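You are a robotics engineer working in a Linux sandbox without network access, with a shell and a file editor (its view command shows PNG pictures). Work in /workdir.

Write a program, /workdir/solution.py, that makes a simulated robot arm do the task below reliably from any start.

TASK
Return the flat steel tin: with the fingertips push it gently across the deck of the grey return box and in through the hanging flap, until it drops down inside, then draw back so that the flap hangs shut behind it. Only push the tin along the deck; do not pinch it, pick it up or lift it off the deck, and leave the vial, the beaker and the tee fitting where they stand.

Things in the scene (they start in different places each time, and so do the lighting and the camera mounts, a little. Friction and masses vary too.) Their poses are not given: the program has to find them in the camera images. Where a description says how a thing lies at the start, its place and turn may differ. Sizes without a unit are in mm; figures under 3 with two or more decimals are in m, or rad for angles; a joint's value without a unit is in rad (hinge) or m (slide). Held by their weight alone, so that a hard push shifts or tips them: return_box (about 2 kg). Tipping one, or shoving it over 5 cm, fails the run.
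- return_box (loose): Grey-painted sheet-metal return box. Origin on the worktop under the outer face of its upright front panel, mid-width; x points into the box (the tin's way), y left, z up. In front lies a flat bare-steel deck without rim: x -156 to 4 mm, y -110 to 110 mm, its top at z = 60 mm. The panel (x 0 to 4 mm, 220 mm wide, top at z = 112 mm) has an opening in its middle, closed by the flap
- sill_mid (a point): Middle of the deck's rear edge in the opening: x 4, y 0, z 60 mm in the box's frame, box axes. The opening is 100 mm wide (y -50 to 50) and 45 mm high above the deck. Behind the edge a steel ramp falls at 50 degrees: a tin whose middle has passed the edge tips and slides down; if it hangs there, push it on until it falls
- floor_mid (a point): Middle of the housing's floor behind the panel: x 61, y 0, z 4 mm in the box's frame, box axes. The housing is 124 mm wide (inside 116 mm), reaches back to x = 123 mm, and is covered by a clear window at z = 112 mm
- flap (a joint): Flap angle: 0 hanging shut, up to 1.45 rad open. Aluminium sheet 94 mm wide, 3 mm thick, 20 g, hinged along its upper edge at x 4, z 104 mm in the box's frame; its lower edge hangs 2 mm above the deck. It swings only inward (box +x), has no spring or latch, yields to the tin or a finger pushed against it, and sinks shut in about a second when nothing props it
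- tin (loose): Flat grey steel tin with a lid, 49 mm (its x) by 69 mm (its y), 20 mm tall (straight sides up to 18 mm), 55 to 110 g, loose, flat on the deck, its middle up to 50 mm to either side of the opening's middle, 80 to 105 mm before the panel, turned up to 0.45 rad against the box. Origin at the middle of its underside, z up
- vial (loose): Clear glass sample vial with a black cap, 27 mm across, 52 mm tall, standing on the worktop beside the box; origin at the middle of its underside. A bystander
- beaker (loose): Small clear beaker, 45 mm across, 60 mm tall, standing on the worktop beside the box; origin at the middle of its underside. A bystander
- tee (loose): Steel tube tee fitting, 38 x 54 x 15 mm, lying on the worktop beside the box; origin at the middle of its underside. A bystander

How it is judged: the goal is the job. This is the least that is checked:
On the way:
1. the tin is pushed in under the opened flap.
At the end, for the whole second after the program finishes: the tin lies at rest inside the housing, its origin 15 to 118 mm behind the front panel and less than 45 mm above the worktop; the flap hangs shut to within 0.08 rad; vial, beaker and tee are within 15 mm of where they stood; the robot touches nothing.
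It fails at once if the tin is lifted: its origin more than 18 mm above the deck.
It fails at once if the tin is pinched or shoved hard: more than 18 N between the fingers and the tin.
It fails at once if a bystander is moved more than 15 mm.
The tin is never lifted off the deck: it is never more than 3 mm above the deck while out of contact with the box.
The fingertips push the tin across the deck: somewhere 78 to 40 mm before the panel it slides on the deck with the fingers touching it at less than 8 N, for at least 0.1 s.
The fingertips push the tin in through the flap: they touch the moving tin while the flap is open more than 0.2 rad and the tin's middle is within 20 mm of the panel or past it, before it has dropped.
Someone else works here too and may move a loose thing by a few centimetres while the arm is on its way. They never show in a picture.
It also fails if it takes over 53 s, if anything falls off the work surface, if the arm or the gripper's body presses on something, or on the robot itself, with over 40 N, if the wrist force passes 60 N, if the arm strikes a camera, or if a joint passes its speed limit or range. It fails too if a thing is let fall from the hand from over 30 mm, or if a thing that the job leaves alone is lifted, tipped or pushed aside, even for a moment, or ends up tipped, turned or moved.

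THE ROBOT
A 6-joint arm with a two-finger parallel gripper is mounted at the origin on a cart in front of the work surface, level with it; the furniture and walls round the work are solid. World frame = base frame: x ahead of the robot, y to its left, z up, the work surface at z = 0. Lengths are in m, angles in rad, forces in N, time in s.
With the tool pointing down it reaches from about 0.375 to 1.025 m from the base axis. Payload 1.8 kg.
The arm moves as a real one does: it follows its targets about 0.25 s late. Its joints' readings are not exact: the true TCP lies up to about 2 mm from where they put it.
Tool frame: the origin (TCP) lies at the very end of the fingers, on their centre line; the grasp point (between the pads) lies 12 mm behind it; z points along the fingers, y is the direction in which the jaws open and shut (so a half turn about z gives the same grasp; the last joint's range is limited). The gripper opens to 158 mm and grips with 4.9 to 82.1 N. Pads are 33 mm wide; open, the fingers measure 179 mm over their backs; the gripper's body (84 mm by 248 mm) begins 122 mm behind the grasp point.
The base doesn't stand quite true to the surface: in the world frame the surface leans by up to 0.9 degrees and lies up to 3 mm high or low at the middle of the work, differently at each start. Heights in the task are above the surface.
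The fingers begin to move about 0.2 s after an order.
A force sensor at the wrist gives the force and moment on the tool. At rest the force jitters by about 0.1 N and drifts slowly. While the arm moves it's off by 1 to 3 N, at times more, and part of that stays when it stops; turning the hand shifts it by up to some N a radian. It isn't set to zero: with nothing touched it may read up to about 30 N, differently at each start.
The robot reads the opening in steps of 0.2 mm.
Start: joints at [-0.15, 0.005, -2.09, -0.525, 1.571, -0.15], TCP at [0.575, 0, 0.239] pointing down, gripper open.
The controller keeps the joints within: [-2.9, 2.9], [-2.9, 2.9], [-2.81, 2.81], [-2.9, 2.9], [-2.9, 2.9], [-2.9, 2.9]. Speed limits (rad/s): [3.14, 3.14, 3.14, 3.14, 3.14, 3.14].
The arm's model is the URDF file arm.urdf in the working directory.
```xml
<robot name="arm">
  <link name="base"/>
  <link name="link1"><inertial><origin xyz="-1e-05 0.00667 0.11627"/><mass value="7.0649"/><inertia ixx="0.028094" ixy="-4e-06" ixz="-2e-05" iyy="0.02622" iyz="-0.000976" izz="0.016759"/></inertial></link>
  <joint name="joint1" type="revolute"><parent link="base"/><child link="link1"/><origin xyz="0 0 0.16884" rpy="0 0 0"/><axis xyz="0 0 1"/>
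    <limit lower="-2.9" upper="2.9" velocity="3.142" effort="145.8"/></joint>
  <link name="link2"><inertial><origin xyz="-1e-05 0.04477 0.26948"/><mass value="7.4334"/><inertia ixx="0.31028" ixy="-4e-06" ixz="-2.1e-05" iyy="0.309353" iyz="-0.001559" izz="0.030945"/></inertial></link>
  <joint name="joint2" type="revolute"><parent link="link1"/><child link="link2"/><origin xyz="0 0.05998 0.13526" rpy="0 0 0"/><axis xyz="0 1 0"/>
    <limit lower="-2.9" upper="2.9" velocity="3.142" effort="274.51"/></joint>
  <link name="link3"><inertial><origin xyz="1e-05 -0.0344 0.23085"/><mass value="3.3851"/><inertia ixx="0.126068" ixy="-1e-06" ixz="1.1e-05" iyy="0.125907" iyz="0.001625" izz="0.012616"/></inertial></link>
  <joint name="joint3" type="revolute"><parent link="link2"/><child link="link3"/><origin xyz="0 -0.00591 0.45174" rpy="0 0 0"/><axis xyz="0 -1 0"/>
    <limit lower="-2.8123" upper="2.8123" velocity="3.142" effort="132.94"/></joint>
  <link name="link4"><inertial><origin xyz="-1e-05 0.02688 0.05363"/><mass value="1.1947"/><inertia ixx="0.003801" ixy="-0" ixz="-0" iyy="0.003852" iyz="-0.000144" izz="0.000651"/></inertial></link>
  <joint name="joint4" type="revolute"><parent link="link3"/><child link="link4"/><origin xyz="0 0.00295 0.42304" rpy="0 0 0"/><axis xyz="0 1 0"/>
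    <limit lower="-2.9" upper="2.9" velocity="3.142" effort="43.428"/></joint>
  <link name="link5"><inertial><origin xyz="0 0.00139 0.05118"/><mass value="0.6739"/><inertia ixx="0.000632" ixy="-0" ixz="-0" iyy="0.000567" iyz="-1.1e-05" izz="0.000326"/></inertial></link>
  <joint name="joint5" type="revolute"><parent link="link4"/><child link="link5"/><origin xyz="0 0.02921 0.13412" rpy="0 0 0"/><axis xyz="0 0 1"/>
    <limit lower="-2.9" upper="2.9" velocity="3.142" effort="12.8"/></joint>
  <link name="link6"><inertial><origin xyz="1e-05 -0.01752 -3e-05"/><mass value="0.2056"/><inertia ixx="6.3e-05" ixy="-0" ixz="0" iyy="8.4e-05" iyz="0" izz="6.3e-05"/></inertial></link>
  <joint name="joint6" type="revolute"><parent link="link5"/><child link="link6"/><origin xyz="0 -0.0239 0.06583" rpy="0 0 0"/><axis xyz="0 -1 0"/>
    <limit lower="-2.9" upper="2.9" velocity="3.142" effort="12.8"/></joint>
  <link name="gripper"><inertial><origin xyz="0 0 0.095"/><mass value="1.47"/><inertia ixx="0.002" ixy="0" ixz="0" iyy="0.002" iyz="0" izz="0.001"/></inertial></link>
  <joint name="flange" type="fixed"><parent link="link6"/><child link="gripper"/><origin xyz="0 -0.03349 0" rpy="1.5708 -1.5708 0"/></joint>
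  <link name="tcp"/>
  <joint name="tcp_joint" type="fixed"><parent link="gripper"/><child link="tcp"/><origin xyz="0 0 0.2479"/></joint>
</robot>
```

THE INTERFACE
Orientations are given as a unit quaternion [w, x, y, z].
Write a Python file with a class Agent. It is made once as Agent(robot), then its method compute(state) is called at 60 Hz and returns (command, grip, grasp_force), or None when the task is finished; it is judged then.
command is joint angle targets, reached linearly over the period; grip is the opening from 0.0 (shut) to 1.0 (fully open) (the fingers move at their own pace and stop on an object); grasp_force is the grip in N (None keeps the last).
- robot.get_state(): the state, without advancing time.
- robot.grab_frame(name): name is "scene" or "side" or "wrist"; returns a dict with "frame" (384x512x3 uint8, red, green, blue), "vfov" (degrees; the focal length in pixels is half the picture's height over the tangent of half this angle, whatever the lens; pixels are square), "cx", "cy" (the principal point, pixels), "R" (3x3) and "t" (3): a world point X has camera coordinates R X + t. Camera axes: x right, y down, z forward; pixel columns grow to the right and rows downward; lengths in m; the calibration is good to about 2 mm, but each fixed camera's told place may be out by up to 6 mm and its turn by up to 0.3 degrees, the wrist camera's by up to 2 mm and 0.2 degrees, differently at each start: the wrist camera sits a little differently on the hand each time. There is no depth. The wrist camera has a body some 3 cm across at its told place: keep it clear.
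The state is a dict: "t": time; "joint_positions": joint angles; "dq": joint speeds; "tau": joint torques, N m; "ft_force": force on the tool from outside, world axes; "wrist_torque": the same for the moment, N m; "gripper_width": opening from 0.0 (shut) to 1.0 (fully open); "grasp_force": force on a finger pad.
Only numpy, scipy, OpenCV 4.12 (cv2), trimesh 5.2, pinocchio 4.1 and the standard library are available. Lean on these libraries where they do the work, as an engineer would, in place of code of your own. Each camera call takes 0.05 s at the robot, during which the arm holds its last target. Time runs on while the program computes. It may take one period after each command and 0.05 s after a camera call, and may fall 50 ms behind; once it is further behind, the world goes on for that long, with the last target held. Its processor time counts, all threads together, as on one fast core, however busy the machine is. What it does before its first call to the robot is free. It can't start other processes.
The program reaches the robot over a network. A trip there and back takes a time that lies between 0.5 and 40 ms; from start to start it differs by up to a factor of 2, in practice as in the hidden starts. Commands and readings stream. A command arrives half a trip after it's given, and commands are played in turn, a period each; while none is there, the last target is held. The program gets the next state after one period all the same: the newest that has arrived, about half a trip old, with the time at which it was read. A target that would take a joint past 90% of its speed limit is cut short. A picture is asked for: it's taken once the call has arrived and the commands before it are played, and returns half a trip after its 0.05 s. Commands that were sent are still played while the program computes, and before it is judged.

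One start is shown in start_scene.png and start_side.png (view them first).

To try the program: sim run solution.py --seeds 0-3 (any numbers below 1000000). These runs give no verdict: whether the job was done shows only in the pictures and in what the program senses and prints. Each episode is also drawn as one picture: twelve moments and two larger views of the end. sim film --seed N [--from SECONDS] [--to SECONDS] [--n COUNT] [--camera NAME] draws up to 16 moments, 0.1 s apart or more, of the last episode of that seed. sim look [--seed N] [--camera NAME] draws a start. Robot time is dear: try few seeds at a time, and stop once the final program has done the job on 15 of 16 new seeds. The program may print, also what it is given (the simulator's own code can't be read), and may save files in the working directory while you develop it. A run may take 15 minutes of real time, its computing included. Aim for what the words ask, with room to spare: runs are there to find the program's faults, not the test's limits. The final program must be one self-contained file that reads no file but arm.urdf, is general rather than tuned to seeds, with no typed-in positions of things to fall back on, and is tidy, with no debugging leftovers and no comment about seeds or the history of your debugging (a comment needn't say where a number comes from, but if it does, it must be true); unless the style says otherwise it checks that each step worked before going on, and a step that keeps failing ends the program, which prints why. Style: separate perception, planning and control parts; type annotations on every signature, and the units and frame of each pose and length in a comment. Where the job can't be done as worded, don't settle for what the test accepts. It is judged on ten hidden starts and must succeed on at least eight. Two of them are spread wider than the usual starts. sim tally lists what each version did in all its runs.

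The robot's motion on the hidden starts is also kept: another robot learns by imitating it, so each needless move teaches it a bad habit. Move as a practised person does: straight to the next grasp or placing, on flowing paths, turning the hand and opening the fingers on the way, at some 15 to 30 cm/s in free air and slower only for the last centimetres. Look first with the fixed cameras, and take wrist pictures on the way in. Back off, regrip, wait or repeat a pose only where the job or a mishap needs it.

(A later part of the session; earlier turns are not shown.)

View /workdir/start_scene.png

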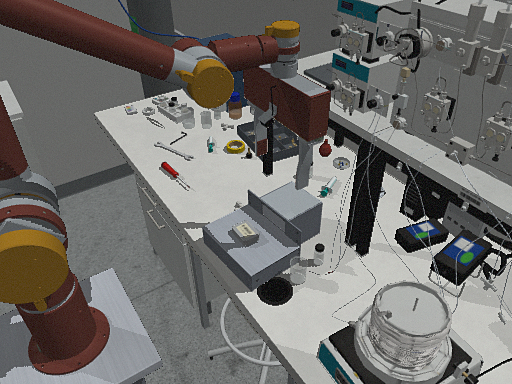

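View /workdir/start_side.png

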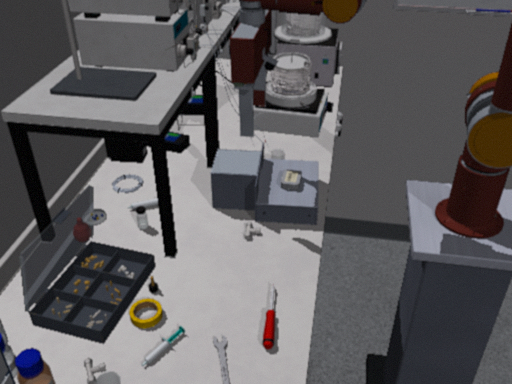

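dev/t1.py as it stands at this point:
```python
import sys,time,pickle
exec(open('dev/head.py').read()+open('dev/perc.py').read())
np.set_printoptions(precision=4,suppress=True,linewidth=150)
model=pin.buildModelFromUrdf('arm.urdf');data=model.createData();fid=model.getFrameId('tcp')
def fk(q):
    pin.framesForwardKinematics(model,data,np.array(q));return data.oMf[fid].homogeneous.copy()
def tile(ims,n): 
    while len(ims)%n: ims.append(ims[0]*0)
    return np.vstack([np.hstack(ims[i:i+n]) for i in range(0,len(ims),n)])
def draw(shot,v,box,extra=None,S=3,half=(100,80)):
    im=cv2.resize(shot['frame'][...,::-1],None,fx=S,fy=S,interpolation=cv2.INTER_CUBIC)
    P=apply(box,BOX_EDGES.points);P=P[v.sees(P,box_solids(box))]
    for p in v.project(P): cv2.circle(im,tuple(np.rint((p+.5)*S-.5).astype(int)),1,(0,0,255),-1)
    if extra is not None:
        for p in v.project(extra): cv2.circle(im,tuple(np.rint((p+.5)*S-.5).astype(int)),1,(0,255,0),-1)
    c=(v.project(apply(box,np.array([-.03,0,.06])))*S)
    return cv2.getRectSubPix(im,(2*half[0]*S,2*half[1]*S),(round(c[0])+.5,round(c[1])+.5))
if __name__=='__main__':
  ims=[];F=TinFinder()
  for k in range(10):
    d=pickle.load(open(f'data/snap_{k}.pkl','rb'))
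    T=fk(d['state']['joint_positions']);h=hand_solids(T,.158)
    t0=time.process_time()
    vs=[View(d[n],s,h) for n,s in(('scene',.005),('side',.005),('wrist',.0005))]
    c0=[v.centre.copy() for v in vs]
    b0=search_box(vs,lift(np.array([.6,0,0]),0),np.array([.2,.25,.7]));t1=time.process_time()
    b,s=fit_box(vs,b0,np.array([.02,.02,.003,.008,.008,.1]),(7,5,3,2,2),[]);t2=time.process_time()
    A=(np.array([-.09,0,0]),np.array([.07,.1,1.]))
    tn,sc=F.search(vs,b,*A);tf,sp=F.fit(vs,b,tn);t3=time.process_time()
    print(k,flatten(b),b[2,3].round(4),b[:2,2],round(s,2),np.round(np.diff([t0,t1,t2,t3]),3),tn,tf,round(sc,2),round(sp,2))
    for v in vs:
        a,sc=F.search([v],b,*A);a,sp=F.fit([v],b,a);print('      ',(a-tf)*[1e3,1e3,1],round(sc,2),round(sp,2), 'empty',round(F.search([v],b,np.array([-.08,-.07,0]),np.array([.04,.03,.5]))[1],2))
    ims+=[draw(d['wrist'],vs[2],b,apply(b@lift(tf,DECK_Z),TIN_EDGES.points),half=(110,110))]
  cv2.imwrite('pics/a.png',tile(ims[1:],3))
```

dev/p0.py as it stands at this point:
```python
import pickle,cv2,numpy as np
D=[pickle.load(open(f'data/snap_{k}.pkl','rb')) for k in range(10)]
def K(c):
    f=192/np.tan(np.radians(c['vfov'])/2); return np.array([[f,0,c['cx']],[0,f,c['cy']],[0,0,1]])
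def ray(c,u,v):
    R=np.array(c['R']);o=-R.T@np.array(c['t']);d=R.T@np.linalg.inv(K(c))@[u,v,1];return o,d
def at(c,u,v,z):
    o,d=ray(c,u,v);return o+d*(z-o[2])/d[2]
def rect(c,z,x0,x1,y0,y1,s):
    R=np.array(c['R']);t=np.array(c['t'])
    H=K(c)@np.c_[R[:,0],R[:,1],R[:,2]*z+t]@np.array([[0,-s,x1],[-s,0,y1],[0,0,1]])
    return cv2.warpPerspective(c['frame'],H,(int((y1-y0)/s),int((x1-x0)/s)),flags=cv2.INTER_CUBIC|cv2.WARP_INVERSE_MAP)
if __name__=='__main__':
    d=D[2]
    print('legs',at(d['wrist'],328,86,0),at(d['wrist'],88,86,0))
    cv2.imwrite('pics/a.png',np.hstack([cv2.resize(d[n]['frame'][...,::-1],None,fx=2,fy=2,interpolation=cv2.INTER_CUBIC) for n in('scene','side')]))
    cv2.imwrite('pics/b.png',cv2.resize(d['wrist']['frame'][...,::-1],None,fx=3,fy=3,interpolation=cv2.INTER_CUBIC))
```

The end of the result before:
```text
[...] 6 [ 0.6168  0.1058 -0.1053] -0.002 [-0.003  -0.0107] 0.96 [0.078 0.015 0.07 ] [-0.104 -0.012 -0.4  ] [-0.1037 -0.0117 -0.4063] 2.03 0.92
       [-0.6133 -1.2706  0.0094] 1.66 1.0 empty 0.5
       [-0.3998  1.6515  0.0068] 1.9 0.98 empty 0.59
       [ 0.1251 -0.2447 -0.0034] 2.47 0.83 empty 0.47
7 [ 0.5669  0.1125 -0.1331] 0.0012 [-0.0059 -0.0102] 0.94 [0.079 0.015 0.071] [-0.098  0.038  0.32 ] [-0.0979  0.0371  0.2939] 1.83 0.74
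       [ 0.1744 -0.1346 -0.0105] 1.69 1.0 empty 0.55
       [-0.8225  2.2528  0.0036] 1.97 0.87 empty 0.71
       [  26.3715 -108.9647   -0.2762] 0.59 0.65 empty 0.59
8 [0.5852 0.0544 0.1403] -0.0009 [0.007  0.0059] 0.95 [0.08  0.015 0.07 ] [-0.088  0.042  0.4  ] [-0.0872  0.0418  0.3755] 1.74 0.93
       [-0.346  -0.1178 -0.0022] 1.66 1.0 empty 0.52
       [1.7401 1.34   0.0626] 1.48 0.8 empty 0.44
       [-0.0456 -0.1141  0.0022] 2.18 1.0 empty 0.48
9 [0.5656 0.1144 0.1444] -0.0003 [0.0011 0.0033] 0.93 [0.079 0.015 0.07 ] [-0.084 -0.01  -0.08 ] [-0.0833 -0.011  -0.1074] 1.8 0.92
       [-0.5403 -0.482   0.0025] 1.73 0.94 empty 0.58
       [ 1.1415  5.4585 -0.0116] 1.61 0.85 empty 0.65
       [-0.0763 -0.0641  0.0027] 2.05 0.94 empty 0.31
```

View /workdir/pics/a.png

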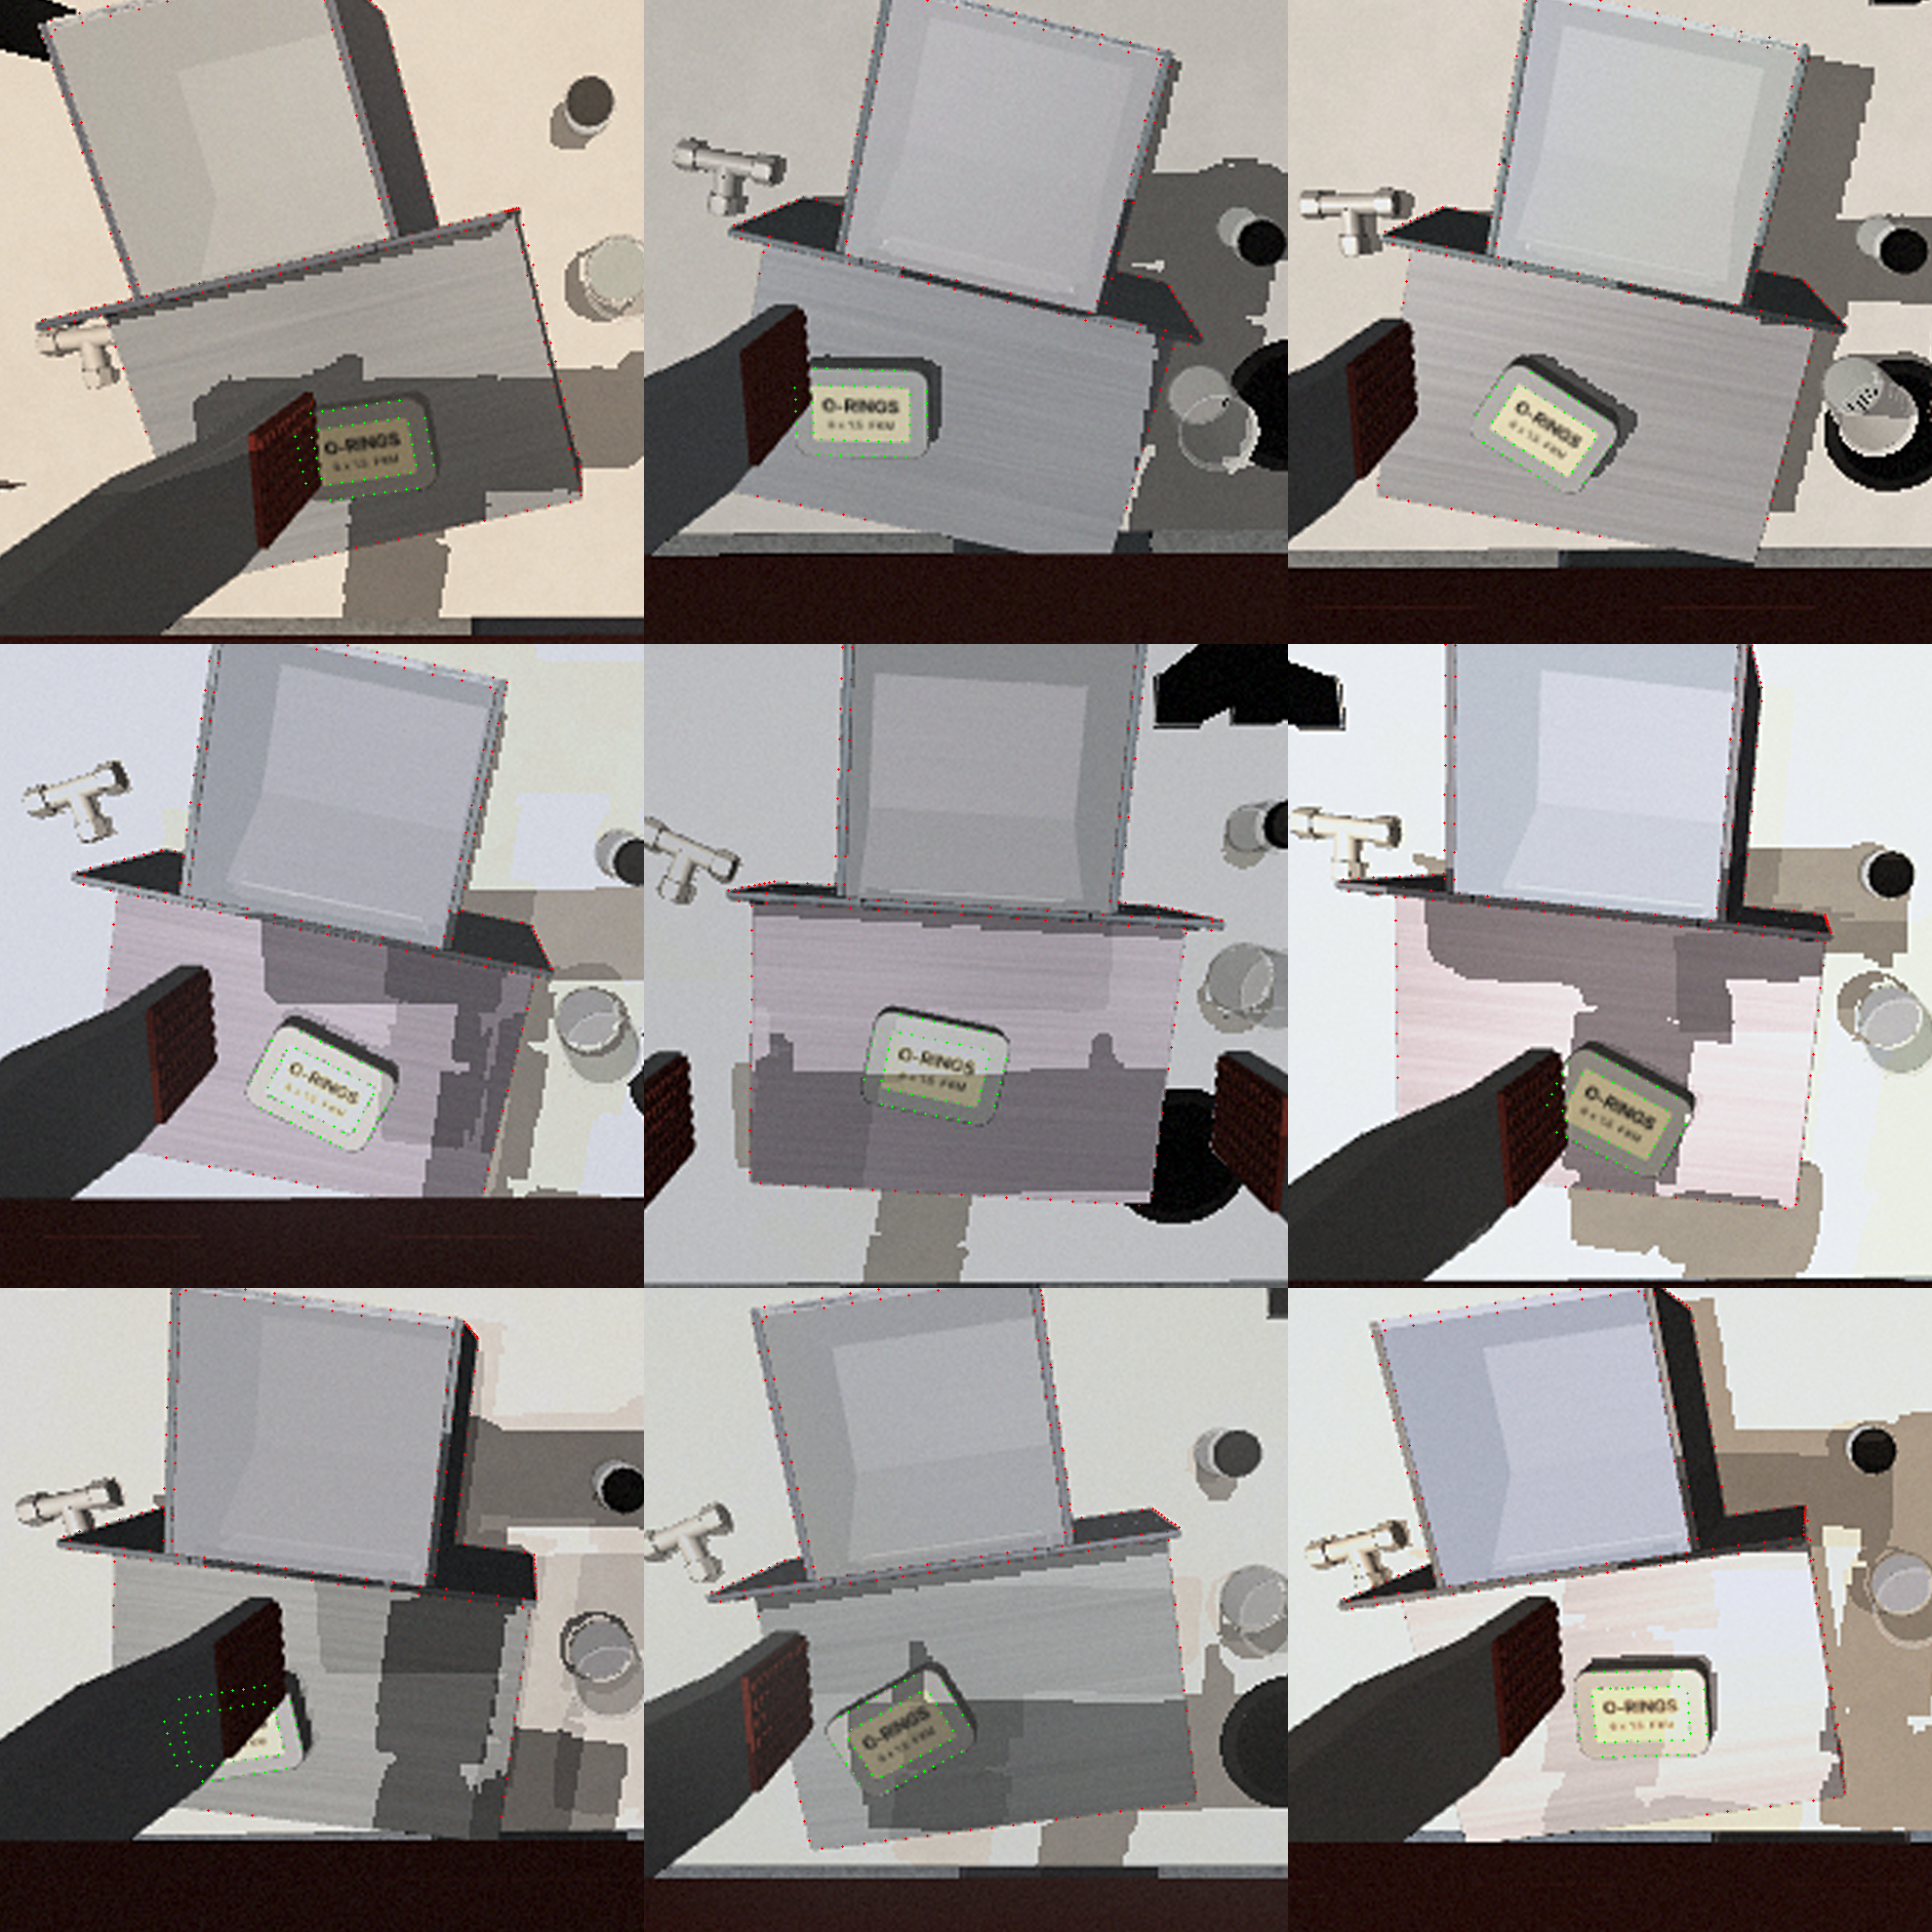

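```bash
cd /workdir; cat dev/head.py dev/perc.py > dev/probe.py; cat >> dev/probe.py <<'E'
import pickle
class Agent:
    def __init__(s,robot):
        s.m=pin.buildModelFromUrdf('arm.urdf');s.d=s.m.createData();s.f=s.m.getFrameId('tcp');s.r=robot;s.g=None;s.log=[];s.pics=[]
    def fk(s,q):
        pin.framesForwardKinematics(s.m,s.d,np.array(q));return s.d.oMf[s.f].homogeneous.copy()
    def ik(s,T,q):
        for _ in range(4):
            C=s.fk(q);e=np.r_[T[:3,3]-C[:3,3],pin.log3(T[:3,:3]@C[:3,:3].T)]
            q=q+np.linalg.solve(pin.computeFrameJacobian(s.m,s.d,q,s.f,pin.LOCAL_WORLD_ALIGNED),e)
        return q
    def pose(s,p):
        T=np.eye(4);T[:3,:3]=Rotation.from_euler('ZYX',[p[3],-p[4],np.pi]).as_matrix();T[:3,3]=p[:3];return T
    def run(s):
        q=np.array([-0.15,0.005,-2.09,-0.525,1.571,-0.15]);p=np.r_[s.fk(q)[:3,3],0,0]
        for goal,D,pic in (([.42,.06,.11,-.3,.21],1.2,20),([.42,.06,.11,-.3,.21],.8,0),([.42,.06,.09,-.3,.21],.6,0),([.42,.06,.09,-.3,.21],.6,0),([.52,.05,.09,0,.21],2.2,0),([.52,.05,.09,0,.21],.6,35),([.44,.05,.09,0,.21],1.6,20),([.44,.1,.09,0,.21],1.,20),([.44,.1,.09,0,.21],.6,35)):
            goal=np.array(goal);n=int(D*60)
            for i in range(1,n+1):
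                u=i/n;u=u*u*(3-2*u)
                q=s.ik(s.pose(p+(goal-p)*u),q)
                if pic and i%pic==0:
                    a=s.r.get_state();f=s.r.grab_frame('wrist');b=s.r.get_state();s.pics.append((a,f,b))
                s.log.append((s.st,q.copy()))
                yield q,.028/.158,10.
            p=goal
        s.pics2=[s.r.grab_frame(n) for n in('scene','side')]
        pickle.dump((s.log,s.pics,s.pics2),open('data/probe.pkl','wb'))
    def compute(s,st):
        s.st=st
        if s.g is None:s.g=s.run()
        return next(s.g,None)
E
sim run dev/probe.py --seeds 3
cat > dev/plot.py <<'E'
import numpy as np,cv2
def plot(panels,fn,W=1500,H=190):
    out=[]
    for title,series in panels:
        im=np.full((H,W,3),255,np.uint8)
        t0=min(s[0].min() for s in series);t1=max(s[0].max() for s in series)
        lo=min(s[1].min() for s in series);hi=max(s[1].max() for s in series)+1e-9
        for t in range(int(t0),int(t1)+1): x=int((t-t0)/(t1-t0)*(W-1));cv2.line(im,(x,0),(x,H),(220,)*3);cv2.putText(im,str(t),(x,H-3),0,.4,(0,0,0))
        if lo<0<hi: y=int(H-5+lo/(hi-lo)*(H-10));cv2.line(im,(0,y),(W,y),(200,)*3)
        for s,c in zip(series,[(0,0,255),(0,150,0),(255,0,0),(0,0,0),(200,0,200),(0,180,180)]):
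            cv2.polylines(im,[np.c_[(s[0]-t0)/(t1-t0)*(W-1),H-5-(s[1]-lo)/(hi-lo)*(H-10)].astype(np.int32)],False,c,1,cv2.LINE_AA)
        cv2.putText(im,f'{title} [{lo:.4g},{hi:.4g}]',(5,15),0,.5,(0,0,0));im[-1]=0;out.append(im)
    cv2.imwrite(fn,np.vstack(out))
E
cat > dev/t4.py <<'E'
exec(open('dev/t1.py').read().split("if __name__")[0])
from plot import plot
log,pics,p2=pickle.load(open('data/probe.pkl','rb'))
t=np.array([s['t'] for s,_ in log]);q=np.array([s['joint_positions'] for s,_ in log]);c=np.array([c for _,c in log]);F=np.array([s['ft_force'] for s,_ in log])
P=np.array([fk(x)[:3,3] for x in q]);C=np.array([fk(x)[:3,3] for x in c])
cd=np.array([np.interp(t-.25,t,c[:,i]) for i in range(6)]).T
plot([('x',[(t,P[:,0]),(t,C[:,0])]),('y',[(t,P[:,1]),(t,C[:,1])]),('z',[(t,np.minimum(P[:,2],.12)),(t,np.minimum(C[:,2],.12))]),('qerr vs 0.25 delay',[(t,np.clip(q[:,i]-cd[:,i],-.02,.02)) for i in range(6)]),('dq',[(t,np.array([s['dq'][i] for s,_ in log])) for i in (1,2,3)]),('F',[(t,F[:,i]-F[0,i]) for i in range(3)]),('grip',[(t,np.array([s['gripper_width'] for s,_ in log]))])],'pics/a.png')
for a,f,b in pics: print(a['t'],b['t'],*[(np.linalg.inv(fk(s['joint_positions']))@np.r_[View(f,0,[]).centre,1])[:3] for s in(a,b)])
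cv2.imwrite('pics/b.png',tile([f['frame'][...,::-1] for _,f,_ in pics]+[f['frame'][...,::-1] for f in p2],4))
E
python dev/t4.py
```

View /workdir/pics/a.png

View /workdir/pics/b.png

```text
seed 3: ran (11.37 s)
  peaks (forces smoothed over 0.04 s; joint_speed as a share of its limit): {'wrist_N': 2.24, 'joint_speed': 0.3}
seed 3 drawn, picture: /workdir/pics/film_11_3.png
1 run
0.3167 0.3833 [ 0.0703 -0.0036 -0.2267] [ 0.0764 -0.0032 -0.2306]
0.7167 0.7833 [ 0.069  -0.0039 -0.226 ] [ 0.0842 -0.0017 -0.2335]
1.1167 1.1833 [ 0.0688 -0.0038 -0.2263] [ 0.0843 -0.0025 -0.2305]
6.1667 6.2333 [ 0.0708 -0.0036 -0.2269] [ 0.0708 -0.0036 -0.2269]
6.5833 6.65 [ 0.0708 -0.0036 -0.2269] [ 0.0712 -0.0038 -0.227 ]
6.9833 7.05 [ 0.0704 -0.0036 -0.2271] [ 0.0742 -0.0036 -0.2259]
7.3833 7.45 [ 0.0703 -0.0036 -0.227 ] [ 0.0748 -0.0036 -0.2261]
7.7833 7.8417 [ 0.0703 -0.0036 -0.227 ] [ 0.0737 -0.0036 -0.2263]
8.4417 8.5 [ 0.0708 -0.0037 -0.2269] [ 0.0709 -0.0025 -0.2268]
8.8333 8.8917 [ 0.0708 -0.0042 -0.227 ] [ 0.0704 -0.0001 -0.2267]
9.225 9.2833 [ 0.0709 -0.004  -0.2269] [ 0.0708 -0.0014 -0.2269]
9.8667 9.925 [ 0.0708 -0.0036 -0.2269] [ 0.0708 -0.0036 -0.2269]
```

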